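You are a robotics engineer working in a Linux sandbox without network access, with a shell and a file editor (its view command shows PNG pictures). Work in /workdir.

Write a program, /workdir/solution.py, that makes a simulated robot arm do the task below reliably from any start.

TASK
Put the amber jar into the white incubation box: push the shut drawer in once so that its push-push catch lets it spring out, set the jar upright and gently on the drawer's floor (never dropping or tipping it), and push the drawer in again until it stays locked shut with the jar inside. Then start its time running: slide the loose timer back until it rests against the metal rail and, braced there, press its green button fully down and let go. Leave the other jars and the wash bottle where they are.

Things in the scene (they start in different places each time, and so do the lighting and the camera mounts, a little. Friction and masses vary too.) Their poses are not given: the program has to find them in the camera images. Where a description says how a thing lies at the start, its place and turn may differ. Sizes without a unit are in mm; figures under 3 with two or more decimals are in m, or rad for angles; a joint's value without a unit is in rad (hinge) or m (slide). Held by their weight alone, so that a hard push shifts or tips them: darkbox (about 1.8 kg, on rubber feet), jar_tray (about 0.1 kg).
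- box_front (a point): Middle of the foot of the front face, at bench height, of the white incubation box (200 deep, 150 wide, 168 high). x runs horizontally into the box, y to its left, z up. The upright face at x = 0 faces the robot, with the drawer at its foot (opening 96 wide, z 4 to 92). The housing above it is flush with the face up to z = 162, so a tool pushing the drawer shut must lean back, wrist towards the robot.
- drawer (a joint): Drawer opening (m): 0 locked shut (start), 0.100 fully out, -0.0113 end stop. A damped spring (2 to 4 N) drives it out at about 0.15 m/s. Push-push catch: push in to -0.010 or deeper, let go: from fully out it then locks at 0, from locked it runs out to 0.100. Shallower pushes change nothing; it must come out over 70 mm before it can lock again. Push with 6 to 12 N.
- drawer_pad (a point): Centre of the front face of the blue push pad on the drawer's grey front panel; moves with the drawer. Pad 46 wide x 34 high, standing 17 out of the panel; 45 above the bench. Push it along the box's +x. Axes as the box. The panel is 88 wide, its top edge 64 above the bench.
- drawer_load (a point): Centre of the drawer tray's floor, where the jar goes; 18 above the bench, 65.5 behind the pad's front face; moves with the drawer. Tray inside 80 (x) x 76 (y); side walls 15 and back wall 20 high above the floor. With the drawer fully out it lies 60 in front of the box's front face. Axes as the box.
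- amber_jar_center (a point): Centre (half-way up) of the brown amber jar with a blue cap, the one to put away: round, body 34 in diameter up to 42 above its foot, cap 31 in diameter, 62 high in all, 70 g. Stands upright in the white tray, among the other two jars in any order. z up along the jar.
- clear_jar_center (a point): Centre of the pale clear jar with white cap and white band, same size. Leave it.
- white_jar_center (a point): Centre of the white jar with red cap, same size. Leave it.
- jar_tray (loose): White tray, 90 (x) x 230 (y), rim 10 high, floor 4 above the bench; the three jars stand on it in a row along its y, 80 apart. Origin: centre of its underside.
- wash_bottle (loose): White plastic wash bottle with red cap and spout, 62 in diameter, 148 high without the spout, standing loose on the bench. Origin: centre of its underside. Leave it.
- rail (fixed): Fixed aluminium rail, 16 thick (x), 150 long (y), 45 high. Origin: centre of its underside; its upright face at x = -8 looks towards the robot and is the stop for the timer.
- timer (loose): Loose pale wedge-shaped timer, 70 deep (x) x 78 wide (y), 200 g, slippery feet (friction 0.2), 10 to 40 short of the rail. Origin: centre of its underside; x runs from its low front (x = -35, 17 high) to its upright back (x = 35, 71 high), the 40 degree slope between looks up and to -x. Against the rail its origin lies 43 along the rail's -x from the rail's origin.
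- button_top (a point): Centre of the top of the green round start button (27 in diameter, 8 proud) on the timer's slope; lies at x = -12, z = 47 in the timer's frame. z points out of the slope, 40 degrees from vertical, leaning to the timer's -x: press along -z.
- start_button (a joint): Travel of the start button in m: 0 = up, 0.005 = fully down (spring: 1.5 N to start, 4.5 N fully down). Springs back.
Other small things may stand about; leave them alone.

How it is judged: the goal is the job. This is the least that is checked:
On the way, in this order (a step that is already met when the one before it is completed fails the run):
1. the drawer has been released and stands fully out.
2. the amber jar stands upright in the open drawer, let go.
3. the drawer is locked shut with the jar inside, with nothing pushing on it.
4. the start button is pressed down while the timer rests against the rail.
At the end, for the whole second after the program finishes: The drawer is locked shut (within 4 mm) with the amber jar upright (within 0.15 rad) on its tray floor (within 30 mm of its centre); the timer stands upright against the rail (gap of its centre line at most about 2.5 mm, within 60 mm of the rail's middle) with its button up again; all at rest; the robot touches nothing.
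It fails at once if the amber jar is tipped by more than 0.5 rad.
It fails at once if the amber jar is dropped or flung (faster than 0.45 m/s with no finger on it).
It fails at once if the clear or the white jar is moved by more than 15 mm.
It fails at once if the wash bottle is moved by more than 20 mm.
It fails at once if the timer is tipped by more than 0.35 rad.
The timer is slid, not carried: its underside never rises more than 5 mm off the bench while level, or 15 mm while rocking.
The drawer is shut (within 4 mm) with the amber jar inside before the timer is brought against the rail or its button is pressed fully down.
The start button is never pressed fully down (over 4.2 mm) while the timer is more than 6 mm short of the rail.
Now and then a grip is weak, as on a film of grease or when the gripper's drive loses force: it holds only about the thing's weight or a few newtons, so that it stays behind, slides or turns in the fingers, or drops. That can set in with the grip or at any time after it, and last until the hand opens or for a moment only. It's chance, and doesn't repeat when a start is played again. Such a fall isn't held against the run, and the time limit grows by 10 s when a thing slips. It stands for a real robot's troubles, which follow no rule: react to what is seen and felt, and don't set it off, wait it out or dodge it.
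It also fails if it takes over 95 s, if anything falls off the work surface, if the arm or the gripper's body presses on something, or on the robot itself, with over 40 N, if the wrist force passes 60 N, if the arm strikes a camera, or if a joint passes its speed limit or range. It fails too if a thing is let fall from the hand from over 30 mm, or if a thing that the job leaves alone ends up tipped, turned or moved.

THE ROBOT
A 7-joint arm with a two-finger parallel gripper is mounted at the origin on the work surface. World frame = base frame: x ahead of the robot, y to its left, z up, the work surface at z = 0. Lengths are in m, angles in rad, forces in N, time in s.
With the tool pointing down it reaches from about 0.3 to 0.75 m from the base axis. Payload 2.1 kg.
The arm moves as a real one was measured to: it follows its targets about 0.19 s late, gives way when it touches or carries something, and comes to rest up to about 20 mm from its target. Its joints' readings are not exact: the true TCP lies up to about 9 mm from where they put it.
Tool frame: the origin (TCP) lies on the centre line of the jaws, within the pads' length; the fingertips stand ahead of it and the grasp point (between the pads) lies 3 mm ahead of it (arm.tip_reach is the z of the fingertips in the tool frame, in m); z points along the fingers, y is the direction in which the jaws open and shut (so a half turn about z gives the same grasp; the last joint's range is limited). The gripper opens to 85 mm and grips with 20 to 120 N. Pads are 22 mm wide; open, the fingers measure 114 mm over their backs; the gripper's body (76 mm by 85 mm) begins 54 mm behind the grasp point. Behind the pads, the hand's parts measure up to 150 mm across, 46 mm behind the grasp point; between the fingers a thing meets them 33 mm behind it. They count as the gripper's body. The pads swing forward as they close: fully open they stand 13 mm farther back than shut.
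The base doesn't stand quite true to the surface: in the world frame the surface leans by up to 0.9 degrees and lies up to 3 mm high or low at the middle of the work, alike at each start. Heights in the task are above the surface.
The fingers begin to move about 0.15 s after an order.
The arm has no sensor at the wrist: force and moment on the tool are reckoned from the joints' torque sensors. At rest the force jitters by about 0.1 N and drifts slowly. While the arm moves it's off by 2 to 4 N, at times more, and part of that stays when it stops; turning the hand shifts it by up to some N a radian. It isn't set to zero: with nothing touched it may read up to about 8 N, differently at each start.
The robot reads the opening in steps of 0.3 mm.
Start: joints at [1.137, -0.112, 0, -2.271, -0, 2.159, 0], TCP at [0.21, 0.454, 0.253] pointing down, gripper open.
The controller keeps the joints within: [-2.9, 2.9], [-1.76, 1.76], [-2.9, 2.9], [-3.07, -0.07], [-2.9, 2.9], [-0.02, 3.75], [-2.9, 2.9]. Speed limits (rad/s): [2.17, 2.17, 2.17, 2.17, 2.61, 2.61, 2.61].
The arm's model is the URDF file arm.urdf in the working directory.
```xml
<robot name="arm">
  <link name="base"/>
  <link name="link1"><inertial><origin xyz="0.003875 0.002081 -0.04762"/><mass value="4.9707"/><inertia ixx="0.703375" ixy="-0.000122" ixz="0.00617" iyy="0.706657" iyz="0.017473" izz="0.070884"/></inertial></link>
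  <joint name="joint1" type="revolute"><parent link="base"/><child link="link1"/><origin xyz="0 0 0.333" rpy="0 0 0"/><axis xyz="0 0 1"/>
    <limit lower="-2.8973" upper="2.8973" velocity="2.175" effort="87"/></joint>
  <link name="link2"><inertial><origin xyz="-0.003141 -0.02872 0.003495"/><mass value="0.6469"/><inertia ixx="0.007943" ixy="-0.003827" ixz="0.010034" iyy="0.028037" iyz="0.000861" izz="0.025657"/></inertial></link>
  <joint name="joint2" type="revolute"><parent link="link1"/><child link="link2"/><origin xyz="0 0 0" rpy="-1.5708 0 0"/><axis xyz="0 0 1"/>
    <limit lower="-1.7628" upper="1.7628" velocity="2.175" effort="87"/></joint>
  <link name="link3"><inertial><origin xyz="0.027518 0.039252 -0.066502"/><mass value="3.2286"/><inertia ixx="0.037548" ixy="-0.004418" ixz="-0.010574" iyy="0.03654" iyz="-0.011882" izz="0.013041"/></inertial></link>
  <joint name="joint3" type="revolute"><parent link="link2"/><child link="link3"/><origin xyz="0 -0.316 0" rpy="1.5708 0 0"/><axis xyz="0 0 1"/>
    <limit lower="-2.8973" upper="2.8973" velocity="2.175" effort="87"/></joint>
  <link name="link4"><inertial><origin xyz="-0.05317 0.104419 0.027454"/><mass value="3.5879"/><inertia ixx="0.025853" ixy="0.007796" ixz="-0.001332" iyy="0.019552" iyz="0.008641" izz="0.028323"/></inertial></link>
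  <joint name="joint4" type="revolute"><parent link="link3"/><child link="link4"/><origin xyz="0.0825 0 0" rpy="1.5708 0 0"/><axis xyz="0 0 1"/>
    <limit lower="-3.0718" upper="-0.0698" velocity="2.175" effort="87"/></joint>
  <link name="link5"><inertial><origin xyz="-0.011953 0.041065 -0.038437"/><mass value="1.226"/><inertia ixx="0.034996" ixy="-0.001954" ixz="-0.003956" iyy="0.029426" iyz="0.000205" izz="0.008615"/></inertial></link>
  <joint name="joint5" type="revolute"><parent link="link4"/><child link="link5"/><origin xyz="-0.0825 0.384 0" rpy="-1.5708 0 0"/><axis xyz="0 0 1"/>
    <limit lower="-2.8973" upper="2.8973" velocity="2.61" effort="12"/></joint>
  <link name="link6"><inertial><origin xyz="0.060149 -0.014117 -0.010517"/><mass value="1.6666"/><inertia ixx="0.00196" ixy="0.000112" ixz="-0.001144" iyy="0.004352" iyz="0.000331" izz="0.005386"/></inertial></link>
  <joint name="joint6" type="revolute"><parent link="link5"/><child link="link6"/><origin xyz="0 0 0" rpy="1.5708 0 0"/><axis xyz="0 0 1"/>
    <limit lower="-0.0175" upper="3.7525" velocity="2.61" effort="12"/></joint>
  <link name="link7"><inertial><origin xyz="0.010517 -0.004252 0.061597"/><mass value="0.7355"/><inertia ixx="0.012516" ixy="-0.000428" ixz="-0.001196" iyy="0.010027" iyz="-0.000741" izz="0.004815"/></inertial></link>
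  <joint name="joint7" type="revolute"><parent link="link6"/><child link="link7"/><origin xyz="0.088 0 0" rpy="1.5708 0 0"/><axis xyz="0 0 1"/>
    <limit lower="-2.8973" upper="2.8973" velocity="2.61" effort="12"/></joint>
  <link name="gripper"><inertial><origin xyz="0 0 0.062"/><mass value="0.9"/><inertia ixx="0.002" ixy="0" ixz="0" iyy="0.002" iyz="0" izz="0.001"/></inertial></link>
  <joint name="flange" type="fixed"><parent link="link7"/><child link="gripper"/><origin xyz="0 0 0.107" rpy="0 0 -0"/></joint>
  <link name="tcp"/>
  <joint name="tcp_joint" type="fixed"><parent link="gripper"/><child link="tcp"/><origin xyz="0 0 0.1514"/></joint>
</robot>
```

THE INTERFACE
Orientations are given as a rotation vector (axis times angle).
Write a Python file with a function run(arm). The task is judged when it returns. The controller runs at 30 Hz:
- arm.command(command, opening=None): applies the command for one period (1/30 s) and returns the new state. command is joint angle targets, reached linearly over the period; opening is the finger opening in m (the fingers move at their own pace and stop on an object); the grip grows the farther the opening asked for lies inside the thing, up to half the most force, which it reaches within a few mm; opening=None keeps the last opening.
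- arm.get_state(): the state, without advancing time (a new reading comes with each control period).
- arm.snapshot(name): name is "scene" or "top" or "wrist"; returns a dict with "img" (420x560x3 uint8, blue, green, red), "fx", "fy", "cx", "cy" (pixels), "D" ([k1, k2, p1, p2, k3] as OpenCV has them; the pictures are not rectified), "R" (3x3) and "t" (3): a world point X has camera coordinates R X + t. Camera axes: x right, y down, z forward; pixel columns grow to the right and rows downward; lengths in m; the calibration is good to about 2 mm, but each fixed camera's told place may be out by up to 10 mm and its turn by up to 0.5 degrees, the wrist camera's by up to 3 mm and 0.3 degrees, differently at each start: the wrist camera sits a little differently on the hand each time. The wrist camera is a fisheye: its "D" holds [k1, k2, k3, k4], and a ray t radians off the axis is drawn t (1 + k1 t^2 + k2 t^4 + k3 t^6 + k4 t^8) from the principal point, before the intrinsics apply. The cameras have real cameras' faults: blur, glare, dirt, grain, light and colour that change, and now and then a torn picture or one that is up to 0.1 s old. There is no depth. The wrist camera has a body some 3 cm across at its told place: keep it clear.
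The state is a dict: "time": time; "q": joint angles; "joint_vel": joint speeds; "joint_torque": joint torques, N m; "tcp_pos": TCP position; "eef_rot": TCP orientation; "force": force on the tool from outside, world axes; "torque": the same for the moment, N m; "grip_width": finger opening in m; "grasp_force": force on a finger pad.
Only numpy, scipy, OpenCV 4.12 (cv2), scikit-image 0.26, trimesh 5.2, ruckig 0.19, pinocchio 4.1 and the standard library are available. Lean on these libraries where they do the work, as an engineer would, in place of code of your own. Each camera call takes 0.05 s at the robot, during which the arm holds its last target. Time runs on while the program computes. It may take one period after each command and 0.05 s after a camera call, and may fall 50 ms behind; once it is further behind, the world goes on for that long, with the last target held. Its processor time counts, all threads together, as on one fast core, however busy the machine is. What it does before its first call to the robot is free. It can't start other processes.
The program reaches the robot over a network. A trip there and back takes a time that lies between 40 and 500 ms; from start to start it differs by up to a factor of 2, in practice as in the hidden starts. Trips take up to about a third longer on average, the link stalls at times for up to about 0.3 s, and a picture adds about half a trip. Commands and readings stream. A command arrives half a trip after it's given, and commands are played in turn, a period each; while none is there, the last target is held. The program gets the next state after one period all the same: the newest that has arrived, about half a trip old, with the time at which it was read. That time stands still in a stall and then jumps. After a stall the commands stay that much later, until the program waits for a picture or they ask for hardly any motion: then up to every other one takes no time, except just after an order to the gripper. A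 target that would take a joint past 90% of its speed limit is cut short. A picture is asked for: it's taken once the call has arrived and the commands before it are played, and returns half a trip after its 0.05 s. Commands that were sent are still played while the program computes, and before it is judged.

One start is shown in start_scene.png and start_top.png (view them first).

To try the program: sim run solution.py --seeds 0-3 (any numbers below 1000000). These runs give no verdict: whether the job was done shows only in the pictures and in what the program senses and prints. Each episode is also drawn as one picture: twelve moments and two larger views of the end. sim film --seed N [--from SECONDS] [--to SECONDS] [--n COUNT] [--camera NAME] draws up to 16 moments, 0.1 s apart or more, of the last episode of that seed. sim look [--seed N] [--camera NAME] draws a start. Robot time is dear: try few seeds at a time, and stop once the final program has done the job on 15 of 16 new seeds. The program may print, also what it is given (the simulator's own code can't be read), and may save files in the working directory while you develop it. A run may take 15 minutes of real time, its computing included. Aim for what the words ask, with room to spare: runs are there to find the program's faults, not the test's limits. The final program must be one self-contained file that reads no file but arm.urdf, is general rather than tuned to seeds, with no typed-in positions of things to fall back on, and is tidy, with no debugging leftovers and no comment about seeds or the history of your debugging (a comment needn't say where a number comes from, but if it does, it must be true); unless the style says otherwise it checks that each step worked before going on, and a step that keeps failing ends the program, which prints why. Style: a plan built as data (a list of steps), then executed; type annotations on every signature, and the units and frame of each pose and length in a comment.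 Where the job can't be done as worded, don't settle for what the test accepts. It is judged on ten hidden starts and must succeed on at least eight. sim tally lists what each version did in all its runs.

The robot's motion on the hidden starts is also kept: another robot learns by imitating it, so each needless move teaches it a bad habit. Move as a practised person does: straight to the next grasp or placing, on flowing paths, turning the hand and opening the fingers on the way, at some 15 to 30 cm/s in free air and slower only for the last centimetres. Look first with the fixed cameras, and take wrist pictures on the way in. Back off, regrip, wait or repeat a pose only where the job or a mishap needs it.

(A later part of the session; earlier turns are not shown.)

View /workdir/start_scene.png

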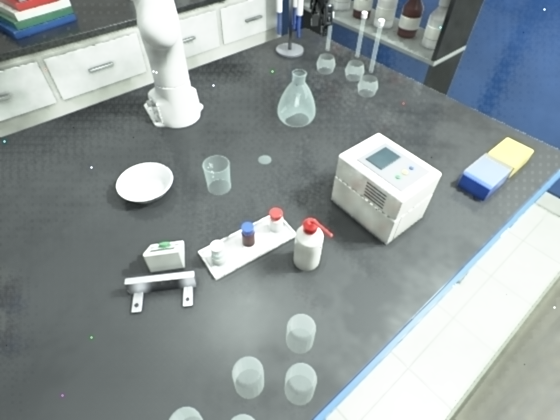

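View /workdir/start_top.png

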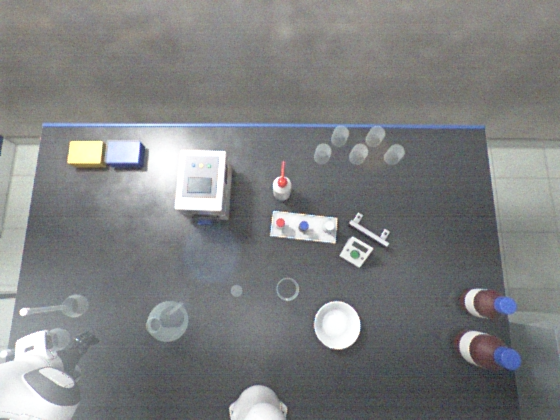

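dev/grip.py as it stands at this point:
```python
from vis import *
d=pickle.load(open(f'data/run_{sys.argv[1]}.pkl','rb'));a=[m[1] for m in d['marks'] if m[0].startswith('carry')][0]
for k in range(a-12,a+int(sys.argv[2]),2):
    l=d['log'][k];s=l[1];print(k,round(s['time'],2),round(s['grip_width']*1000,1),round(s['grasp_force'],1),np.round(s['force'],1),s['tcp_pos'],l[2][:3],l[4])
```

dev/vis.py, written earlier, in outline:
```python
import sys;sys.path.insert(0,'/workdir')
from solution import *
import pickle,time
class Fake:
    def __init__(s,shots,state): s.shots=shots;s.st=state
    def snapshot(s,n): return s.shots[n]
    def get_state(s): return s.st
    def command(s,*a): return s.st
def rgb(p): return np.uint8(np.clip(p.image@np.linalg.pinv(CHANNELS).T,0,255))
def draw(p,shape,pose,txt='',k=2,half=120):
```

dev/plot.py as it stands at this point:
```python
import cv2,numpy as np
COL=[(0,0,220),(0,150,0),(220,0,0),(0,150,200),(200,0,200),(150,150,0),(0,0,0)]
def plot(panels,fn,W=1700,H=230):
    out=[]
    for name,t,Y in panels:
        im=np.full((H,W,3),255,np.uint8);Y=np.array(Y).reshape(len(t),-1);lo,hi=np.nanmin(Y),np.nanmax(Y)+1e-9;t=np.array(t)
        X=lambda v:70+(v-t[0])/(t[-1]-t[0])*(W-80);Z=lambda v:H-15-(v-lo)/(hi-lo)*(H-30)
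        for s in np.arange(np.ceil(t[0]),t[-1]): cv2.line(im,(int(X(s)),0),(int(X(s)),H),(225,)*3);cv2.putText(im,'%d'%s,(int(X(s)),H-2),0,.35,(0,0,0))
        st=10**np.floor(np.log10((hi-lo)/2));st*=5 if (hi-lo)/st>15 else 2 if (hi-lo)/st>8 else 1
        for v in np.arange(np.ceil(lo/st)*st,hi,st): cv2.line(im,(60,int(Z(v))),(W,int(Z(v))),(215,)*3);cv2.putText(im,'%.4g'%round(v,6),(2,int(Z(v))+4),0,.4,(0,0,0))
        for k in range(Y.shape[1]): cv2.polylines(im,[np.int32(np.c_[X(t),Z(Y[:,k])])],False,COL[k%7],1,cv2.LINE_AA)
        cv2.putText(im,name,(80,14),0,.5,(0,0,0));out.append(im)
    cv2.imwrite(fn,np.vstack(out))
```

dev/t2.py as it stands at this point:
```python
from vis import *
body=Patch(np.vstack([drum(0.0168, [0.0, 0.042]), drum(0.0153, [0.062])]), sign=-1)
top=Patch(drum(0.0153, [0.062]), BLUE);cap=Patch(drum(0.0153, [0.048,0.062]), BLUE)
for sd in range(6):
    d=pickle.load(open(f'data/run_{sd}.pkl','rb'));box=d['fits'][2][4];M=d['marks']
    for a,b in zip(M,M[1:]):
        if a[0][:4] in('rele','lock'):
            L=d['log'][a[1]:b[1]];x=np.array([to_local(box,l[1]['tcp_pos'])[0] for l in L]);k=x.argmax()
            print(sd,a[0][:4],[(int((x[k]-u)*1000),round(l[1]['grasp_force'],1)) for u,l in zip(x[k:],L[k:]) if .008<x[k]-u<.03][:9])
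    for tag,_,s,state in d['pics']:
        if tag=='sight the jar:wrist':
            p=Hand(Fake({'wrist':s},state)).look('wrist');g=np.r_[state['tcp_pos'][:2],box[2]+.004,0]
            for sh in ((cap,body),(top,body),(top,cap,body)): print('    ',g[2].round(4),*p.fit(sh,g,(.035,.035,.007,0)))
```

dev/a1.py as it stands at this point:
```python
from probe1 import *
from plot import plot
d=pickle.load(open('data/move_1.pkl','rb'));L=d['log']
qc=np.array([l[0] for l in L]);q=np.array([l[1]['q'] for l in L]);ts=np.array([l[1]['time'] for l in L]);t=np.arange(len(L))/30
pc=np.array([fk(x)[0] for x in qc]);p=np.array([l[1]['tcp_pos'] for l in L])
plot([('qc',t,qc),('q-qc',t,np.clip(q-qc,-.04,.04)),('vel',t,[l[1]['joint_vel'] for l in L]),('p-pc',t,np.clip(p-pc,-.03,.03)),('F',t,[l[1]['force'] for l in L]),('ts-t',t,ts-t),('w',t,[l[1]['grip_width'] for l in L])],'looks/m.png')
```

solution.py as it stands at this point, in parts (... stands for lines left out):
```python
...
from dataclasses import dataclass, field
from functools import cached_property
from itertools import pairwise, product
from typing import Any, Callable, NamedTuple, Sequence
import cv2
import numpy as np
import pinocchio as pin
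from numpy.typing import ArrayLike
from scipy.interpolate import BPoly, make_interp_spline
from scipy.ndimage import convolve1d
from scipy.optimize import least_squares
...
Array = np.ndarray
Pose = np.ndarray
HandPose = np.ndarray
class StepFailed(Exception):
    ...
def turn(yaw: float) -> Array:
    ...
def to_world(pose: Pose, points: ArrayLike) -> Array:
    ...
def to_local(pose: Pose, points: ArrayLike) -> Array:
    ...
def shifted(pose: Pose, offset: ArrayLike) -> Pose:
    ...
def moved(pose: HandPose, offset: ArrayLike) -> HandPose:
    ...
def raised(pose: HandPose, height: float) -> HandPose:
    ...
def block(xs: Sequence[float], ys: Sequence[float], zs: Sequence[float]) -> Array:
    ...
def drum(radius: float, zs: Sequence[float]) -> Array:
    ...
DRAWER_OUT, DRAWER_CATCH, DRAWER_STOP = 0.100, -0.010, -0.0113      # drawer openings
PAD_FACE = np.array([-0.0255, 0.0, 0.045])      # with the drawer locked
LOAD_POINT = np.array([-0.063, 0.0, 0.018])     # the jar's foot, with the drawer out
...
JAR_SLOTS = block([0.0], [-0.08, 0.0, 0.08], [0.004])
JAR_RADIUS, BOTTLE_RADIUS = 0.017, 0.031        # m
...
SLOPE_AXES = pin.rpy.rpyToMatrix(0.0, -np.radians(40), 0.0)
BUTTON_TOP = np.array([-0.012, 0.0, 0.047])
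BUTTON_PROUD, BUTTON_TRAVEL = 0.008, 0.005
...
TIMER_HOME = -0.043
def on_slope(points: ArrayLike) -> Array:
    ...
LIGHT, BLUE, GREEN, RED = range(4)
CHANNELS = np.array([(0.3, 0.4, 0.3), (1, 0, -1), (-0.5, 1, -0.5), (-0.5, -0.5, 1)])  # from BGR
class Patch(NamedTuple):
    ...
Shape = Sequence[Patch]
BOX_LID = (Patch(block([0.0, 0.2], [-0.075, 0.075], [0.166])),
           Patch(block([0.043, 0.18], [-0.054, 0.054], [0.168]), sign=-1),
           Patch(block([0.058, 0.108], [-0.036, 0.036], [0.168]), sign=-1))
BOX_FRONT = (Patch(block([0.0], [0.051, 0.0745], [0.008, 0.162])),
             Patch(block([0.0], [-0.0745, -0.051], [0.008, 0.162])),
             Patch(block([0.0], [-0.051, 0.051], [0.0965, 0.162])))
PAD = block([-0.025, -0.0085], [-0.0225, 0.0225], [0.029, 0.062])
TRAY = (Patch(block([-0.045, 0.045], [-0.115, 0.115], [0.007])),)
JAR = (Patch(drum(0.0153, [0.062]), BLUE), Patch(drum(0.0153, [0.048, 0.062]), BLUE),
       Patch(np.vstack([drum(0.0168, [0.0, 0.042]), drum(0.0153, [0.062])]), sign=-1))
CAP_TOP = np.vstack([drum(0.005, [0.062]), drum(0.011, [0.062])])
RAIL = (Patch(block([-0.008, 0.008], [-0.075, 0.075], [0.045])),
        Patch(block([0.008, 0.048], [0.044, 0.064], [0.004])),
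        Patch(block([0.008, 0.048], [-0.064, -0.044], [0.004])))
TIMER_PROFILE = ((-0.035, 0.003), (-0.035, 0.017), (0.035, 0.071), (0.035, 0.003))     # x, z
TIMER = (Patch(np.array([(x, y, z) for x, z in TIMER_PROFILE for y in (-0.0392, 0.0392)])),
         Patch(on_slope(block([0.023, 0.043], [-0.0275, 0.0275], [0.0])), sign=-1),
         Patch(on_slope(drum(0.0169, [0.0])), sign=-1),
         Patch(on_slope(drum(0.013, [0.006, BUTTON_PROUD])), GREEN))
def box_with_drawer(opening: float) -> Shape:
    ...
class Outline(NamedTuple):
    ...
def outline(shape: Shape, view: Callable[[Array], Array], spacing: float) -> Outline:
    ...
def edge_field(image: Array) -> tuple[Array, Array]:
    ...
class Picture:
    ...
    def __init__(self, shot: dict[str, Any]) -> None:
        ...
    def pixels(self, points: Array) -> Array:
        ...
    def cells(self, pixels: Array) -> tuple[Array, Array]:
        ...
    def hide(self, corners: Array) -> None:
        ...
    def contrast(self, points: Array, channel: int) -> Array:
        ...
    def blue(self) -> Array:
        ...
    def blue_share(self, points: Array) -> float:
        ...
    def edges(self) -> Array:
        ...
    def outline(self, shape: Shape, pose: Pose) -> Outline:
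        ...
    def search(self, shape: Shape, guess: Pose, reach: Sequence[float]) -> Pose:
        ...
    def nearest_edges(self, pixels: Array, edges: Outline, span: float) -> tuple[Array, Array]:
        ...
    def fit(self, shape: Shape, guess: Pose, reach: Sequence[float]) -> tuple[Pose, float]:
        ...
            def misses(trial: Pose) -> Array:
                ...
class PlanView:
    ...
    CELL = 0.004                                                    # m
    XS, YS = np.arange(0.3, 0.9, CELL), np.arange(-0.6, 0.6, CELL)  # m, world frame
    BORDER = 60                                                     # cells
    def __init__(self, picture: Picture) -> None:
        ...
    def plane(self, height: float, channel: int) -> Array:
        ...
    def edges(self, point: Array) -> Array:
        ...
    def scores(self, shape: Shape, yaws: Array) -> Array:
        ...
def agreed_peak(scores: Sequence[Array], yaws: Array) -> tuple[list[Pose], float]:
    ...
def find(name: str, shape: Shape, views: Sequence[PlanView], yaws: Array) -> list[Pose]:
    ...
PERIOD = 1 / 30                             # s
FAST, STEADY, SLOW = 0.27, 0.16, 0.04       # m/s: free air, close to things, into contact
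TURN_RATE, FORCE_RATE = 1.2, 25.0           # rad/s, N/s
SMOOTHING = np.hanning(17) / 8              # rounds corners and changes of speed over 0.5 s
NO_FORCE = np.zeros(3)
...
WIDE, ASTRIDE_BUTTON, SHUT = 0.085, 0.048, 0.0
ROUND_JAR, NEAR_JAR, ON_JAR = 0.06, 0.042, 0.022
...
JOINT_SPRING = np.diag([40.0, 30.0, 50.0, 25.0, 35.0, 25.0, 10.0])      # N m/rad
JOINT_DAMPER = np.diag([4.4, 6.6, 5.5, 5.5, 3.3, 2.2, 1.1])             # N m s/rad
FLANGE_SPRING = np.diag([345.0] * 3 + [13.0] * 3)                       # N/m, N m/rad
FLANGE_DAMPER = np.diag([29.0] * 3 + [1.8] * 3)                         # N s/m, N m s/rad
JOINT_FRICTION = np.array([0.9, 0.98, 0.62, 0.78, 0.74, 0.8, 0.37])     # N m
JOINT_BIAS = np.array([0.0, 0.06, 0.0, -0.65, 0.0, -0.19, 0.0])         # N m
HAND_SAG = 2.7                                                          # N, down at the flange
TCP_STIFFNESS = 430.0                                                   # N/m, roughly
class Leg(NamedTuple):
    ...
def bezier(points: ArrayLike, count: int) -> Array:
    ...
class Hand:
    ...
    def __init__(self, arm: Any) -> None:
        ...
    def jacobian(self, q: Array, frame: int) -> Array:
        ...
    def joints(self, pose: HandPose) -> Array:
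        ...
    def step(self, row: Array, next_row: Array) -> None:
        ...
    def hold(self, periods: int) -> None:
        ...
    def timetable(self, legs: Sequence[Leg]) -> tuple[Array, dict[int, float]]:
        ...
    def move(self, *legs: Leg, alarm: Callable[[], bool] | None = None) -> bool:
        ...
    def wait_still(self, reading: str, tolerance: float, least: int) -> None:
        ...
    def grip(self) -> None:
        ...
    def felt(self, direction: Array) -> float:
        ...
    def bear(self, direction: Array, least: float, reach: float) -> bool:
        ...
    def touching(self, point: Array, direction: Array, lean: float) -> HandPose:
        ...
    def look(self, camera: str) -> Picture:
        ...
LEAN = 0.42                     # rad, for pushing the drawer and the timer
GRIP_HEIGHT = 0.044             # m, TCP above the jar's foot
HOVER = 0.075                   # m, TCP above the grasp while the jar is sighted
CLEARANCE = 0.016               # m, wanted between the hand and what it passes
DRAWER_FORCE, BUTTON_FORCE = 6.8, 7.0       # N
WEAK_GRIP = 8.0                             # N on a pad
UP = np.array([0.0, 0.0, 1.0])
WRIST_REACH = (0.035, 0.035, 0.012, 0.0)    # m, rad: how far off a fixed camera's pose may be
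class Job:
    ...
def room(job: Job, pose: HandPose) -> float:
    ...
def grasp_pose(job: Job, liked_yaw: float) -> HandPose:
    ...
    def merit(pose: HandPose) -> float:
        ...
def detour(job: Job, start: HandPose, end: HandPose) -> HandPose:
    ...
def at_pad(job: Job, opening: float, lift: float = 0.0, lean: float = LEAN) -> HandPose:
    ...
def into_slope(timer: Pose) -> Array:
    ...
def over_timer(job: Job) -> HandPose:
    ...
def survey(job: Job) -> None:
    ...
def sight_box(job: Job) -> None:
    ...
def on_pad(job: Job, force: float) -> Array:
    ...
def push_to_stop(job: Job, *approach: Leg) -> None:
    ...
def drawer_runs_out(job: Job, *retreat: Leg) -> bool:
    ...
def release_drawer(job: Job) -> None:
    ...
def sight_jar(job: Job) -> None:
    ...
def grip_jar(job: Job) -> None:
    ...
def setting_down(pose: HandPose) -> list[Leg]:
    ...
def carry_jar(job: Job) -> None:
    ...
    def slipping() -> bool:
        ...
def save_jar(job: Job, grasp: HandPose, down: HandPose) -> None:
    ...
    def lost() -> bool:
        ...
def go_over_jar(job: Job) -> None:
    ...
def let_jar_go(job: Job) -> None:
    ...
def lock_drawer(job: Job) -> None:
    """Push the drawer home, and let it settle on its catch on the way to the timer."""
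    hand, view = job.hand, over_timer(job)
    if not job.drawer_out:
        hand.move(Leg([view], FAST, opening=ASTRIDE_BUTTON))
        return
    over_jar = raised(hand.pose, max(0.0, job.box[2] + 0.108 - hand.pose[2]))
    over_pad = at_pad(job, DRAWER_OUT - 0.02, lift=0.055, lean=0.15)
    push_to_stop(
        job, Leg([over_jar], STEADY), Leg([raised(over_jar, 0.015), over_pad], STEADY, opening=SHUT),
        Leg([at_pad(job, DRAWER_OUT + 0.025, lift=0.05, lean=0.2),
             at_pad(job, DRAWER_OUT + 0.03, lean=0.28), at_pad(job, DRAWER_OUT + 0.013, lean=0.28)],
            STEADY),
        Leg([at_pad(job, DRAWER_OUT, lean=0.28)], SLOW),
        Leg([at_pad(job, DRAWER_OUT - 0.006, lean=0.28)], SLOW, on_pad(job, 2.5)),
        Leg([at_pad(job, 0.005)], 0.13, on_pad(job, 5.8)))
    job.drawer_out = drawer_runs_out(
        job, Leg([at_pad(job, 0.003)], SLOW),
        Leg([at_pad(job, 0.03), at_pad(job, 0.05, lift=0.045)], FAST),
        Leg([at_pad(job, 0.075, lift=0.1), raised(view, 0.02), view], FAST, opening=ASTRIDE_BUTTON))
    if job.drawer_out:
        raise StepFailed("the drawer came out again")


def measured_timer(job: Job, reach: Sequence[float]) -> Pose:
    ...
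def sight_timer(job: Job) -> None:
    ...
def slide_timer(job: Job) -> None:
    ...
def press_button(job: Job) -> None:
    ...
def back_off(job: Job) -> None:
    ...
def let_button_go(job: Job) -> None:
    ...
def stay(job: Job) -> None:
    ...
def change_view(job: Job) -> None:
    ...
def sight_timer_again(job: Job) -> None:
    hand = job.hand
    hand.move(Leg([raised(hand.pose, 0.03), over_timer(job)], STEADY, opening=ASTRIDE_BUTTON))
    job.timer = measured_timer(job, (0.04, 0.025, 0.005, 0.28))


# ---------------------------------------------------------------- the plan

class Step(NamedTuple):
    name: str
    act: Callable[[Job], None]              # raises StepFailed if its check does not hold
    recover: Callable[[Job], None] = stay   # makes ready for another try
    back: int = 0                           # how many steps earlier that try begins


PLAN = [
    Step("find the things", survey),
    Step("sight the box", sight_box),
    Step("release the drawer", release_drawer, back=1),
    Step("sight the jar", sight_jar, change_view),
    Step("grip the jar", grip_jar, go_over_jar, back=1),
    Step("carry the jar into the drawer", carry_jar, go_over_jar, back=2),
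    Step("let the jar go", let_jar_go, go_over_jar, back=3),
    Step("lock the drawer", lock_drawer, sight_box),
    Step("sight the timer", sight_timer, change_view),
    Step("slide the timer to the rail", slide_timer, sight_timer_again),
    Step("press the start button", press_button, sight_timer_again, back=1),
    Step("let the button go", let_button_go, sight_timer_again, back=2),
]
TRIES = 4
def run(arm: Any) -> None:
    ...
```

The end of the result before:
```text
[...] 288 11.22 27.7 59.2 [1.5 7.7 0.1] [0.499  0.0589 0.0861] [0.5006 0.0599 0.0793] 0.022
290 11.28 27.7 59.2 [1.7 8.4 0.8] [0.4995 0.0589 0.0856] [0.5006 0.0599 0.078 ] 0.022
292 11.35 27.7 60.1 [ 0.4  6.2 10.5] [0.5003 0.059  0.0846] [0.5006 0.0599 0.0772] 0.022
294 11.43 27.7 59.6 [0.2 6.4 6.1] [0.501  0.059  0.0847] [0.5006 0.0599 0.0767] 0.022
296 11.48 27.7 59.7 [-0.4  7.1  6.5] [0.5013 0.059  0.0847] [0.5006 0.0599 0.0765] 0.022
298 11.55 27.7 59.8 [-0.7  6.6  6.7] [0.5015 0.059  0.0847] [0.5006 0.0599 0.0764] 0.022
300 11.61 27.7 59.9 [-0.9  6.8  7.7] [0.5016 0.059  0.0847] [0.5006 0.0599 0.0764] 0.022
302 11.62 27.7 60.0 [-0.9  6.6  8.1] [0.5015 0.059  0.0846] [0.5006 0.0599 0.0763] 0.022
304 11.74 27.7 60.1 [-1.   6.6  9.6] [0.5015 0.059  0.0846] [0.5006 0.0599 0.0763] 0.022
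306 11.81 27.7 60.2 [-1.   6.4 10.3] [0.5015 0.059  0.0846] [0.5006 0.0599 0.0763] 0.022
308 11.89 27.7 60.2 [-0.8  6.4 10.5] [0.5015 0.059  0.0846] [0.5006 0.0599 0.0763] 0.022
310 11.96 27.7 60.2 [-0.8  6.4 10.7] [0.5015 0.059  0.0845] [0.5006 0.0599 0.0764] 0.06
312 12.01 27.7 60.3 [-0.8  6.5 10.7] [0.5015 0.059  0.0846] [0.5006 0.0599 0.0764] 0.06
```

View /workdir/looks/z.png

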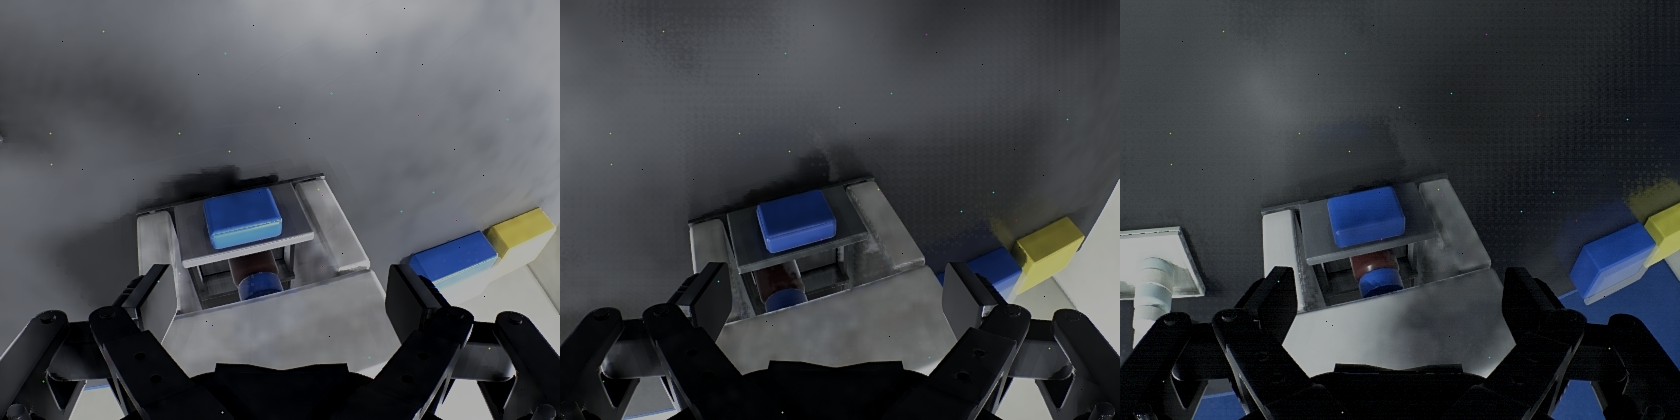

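```bash
cd /workdir; python3 dev/grip.py 12 120 | sed -n '20,66p' | awk 'NR%2==0' | cut -c1-100
sed -i 's/= 6.8, 7.0 /= 6.4, 7.0 /; s/Leg(\[at_pad(job, 0.005)\], 0.13, on_pad(job, 5.8))/Leg([at_pad(job, 0.005)], 0.13, on_pad(job, 5.5))/' solution.py
cat > dev/t2.py <<'E'
from vis import *
from plot import plot
pan=[]
for sd in (24,50):
    d=pickle.load(open(f'data/run_{sd}.pkl','rb'));L=d['log'];h=Hand(Fake({},L[0][1]));t=np.array([l[1]['time'] for l in L])
    pan+=[('speed',t,[np.linalg.norm(h.jacobian(l[1]['q'],h.tcp)[:3]@l[1]['joint_vel']) for l in L]),('pad',t,[min(2*l[1]['grasp_force'],15) for l in L]),('z,w',t,[(l[1]['tcp_pos'][2],l[1]['grip_width']) for l in L])]
pan+=[('qc',t,np.array([l[0] for l in L])-np.mean([l[0] for l in L],0))]
plot(pan,'looks/m.png')
E
python3 dev/t2.py
cat > dev/geo.py <<'E'
from vis import *
import solution as S
rng=np.random.default_rng(int(sys.argv[1]));st=pickle.load(open('data/run_24.pkl','rb'))['log'][0][1]
class Ideal(Hand):
    def hold(s,n):
        pin.framesForwardKinematics(s.model,s.data,s.q);M=s.data.oMf[s.tcp];w=s.state['grip_width'];s.ops.append(s.opening);o=s.ops[-4] if s.ops[-4] is not None else w
        if .021<o<.032:o=.032
        s.state=dict(s.state,tcp_pos=M.translation.copy(),eef_rot=pin.log3(M.rotation),grip_width=w+np.clip(o-w,-.0047,.0047),grasp_force=60. if o==.032 else 0.,time=s.state['time']+1/30)
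        s.rec.append((s.step_name,M.translation.copy(),M.rotation.copy(),s.state['grip_width'],s.target.copy(),s.q.copy()))
    def bear(s,*a,**k): return True
def box_d(pose,P,c,h): q=np.abs(to_local(pose,P)-c)-h;return (np.linalg.norm(np.maximum(q,0),axis=1)+np.minimum(q.max(1),0)).min()
def cyl(c,P,r,h): q=np.c_[np.linalg.norm((P-c)[:,:2],axis=1)-r,P[:,2]-h];return (np.linalg.norm(np.maximum(q,0),axis=1)+np.minimum(q.max(1),0)).min()
class Pic:
    def fit(s,sh,g,r): return g,(.9 if r[0]>.013 else .5)
    def blue_share(s,p): return 1
Ideal.look=lambda s,c:Pic()
S.drawer_runs_out=lambda j,*r:(j.hand.move(*r),not j.drawer_out)[1]
worst={};Q=[];V=0;n=0
while n<60:
    box=np.array([rng.uniform(.585,.69),rng.uniform(.115,.29),0,rng.uniform(-.12,.2)]);tray=np.array([rng.uniform(.49,.665),rng.uniform(-.17,0),0,rng.uniform(-.3,.3)]);bot=np.array([rng.uniform(.69,.78),rng.uniform(-.16,0),0])
    rim=to_world(tray,outline(TRAY,lambda c:c[:,:2],.005).points)
    if box_d(box,rim,(.1,0,.08),(.1,.075,.09))<.03 or cyl(bot,rim,.031,.2)<.02 or box_d(box,rim,(-.07,0,.03),(.07,.05,.04))<.04: continue
    n+=1;h=Ideal(Fake({},st));h.rec=[];h.ops=[None]*4;j=Job(h);j.box=box;f=rng.permutation(to_world(tray,JAR_SLOTS));j.jar=np.r_[f[0],0];j.other_jars=f[1:];j.bottle=bot
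    while 1:
        j.rail=np.array([rng.uniform(.52,.63),rng.uniform(-.43,-.3),0,rng.uniform(-.72,-.36)]);j.timer=shifted(j.rail,(-.043-rng.uniform(.01,.04),rng.uniform(-.02,.02),0))
        if box_d(j.timer,rim,(0,0,0),(.035,.039,.1))>.025: break
    for s in PLAN[1:]:
        if s.name=='sight the jar': continue
        h.step_name=s.name
        try: s.act(j)
        except StepFailed as e: print('FAIL',e,box,tray,bot,f[0]);break
    for name,p,R,w,tg,q in h.rec:
        tip=.022-.013*(w/.085)**2.5
        T=np.vstack([block([-.011,0,.011],[s*(w/2+k) for s in(1,-1) for k in(0,.008)],[tip]),block([-.012,.012],[s*(w/2+.015) for s in(1,-1)],[tip-.015,tip-.035]),block([-.018,.018],[-.073,-.05,.05,.073],[-.043,-.07]),drum(.04,[-.051,-.08,-.1,-.13]),drum(.017,[-.105,-.135])-(.0645,0,0),drum(.045,[-.152])])
        P=T@R.T+p
        if name[:5]=='carry': P=np.vstack([P,drum(.017,[-.044,0])+p])
        D={'box':box_d(box,P,(.1,0,.084),(.1,.075,.084)),'bottle':min(cyl(bot,P,.031,.125),cyl(bot,P,.018,.17)),'jars':min(cyl(o,P,.017,.066) for o in f[1:])}
        if name[:4] in('carr','grip'): D['panel']=min(box_d(box,P,(-.104,0,.032),(.004,.044,.032)),box_d(box,P,(-.117,0,.032),(.009,.023,.03)))
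        if name[:4]=='rele': D['amber']=cyl(f[0],P,.017,.066)
        if name[:4] in('lock','grip','carr'): D['timer']=min(box_d(j.timer,P,(0,0,.035),(.035,.039,.036)),box_d(j.rail,P,(0,0,.02),(.008,.075,.025)))
        for k,v in D.items(): worst[name[:13],k]=min(worst.get((name[:13],k),1),v)
    q=np.array([r[4] for r in h.rec]);Q+=[q.min(0),q.max(0)];V=np.maximum(V,np.abs(np.diff(q,axis=0)).max(0)*30)
print({k:round(v*1000) for k,v in worst.items() if v<.025});print(np.min(Q,0),np.max(Q,0),V)
E
for i in 1 2 3; do OMP_NUM_THREADS=1 python3 dev/geo.py $i & done; wait
```

View /workdir/looks/m.png

```text
277 10.68 31.8 59.4 [ 0.6  1.8 -1. ] [ 0.5307 -0.0933  0.1236] [ 0.5349 -0.0435  0.1398] 0.036
281 10.8 31.8 59.4 [ 2.2  1.6 -1.3] [ 0.5329 -0.069   0.1341] [ 0.5375 -0.0085  0.1429] 0.022
285 10.95 35.9 0.0 [ 2.   2.9 -1. ] [ 0.536  -0.0311  0.1405] [0.5401 0.0266 0.1447] 0.022
289 11.08 29.3 56.9 [ 1.9  3.5 -0.9] [0.5387 0.0035 0.1437] [0.5427 0.0617 0.1455] 0.022
293 11.21 28.9 56.2 [ 0.7  2.  -2.3] [0.5404 0.0365 0.1451] [0.5448 0.0895 0.1457] 0.022
297 11.35 28.9 56.3 [ 1.1  5.1 -1.2] [0.5429 0.0734 0.1452] [0.5452 0.0942 0.1457] 0.022
301 11.47 28.9 56.3 [ 0.9  5.4 -0.2] [0.5445 0.0919 0.1449] [0.5452 0.0942 0.1457] 0.022
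305 11.62 28.9 56.3 [ 1.8  5.5 -2.2] [0.5451 0.0904 0.1447] [0.5452 0.0943 0.1457] 0.022
309 11.75 28.9 56.3 [ 0.9  5.1 -0.2] [0.5459 0.085  0.1446] [0.5453 0.0962 0.1468] 0.022
313 11.88 28.9 56.3 [ 1.   4.  -1.7] [0.5459 0.0857 0.1448] [0.546  0.1054 0.152 ] 0.022
317 12.02 28.9 56.3 [ 1.7  2.1 -1.6] [0.546  0.0963 0.147 ] [0.5473 0.1224 0.1605] 0.022
321 12.12 28.9 56.3 [ 2.3  2.7 -1.4] [0.5464 0.1088 0.152 ] [0.5487 0.1421 0.168 ] 0.022
325 12.28 28.9 56.3 [ 3.   3.5 -1.9] [0.5477 0.1296 0.162 ] [0.5503 0.1626 0.1732] 0.022
329 12.42 28.9 56.3 [ 0.9  3.4 -1.7] [0.5488 0.1484 0.1694] [0.5518 0.1836 0.1756] 0.022
333 12.55 28.9 56.3 [-0.3  3.  -1.7] [0.5504 0.1687 0.1739] [0.5534 0.2047 0.1751] 0.022
337 12.68 28.9 56.3 [ 0.7  3.9 -1. ] [0.5521 0.19   0.175 ] [0.555  0.2256 0.1717] 0.022
341 12.81 28.9 56.3 [ 0.9  3.  -1.6] [0.5536 0.2099 0.1734] [0.5565 0.2458 0.1657] 0.022
345 12.88 28.9 56.3 [0.6 3.9 0. ] [0.5545 0.2204 0.1716] [0.5579 0.2649 0.1572] 0.022
349 13.08 28.9 56.3 [ 1.2  3.9 -0. ] [0.5567 0.2518 0.1618] [0.5589 0.2786 0.1449] 0.022
353 13.21 28.9 56.3 [ 0.3  2.6 -0. ] [0.5582 0.2671 0.1539] [0.5593 0.2836 0.1283] 0.022
357 13.35 28.9 56.3 [1.6 4.3 0.4] [0.5597 0.2781 0.1415] [0.5593 0.284  0.1119] 0.022
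361 13.47 28.9 56.3 [0.3 4.4 0.2] [0.5603 0.2818 0.1275] [0.5593 0.284  0.1016] 0.022
365 13.62 28.9 56.3 [2.3 3.9 0.4] [0.5608 0.2835 0.1102] [0.5593 0.284  0.0963] 0.022
{('release the d', 'box'): 2, ('grip the jar', 'box'): 17, ('grip the jar', 'jars'): 17, ('grip the jar', 'timer'): 20, ('carry the jar', 'box'): 7, ('carry the jar', 'jars'): 24, ('carry the jar', 'panel'): 16, ('carry the jar', 'timer'): 20, ('let the jar g', 'box'): 24, ('lock the draw', 'box'): 16}
[-0.7594 -0.3785 -0.0155 -2.9291 -0.0098  2.1638 -1.0236] [ 1.1301  0.6822  0.0167 -1.6481  0.0054  3.4307  0.677 ] [0.6106 1.1831 0.1571 1.2309 0.1006 1.3469 1.6062]
{('release the d', 'box'): 15, ('grip the jar', 'jars'): 17, ('grip the jar', 'timer'): 23, ('carry the jar', 'box'): 22, ('carry the jar', 'jars'): 24, ('carry the jar', 'panel'): 17, ('carry the jar', 'timer'): 23, ('let the jar g', 'box'): 24, ('lock the draw', 'box'): 16, ('slide the tim', 'jars'): 9, ('press the sta', 'jars'): 24}
[-0.7294 -0.351  -0.0154 -2.8944 -0.0098  2.1639 -0.799 ] [ 1.1299  0.6473  0.0164 -1.6929  0.0055  3.4324  0.6404] [0.5993 1.1647 0.1577 1.2538 0.1016 1.2961 0.978 ]
{('release the d', 'box'): 14, ('grip the jar', 'jars'): 17, ('carry the jar', 'box'): 24, ('carry the jar', 'jars'): 24, ('carry the jar', 'panel'): 17, ('let the jar g', 'box'): 24, ('lock the draw', 'box'): 15, ('slide the tim', 'jars'): 21, ('press the sta', 'jars'): 25}
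[-0.7225 -0.3837 -0.0158 -2.9095 -0.0097  2.1638 -0.8349] [ 1.13    0.6924  0.0166 -1.6309  0.0053  3.4241  0.6781] [0.6263 1.2    0.1583 1.2252 0.1021 1.3734 1.082 ]
```

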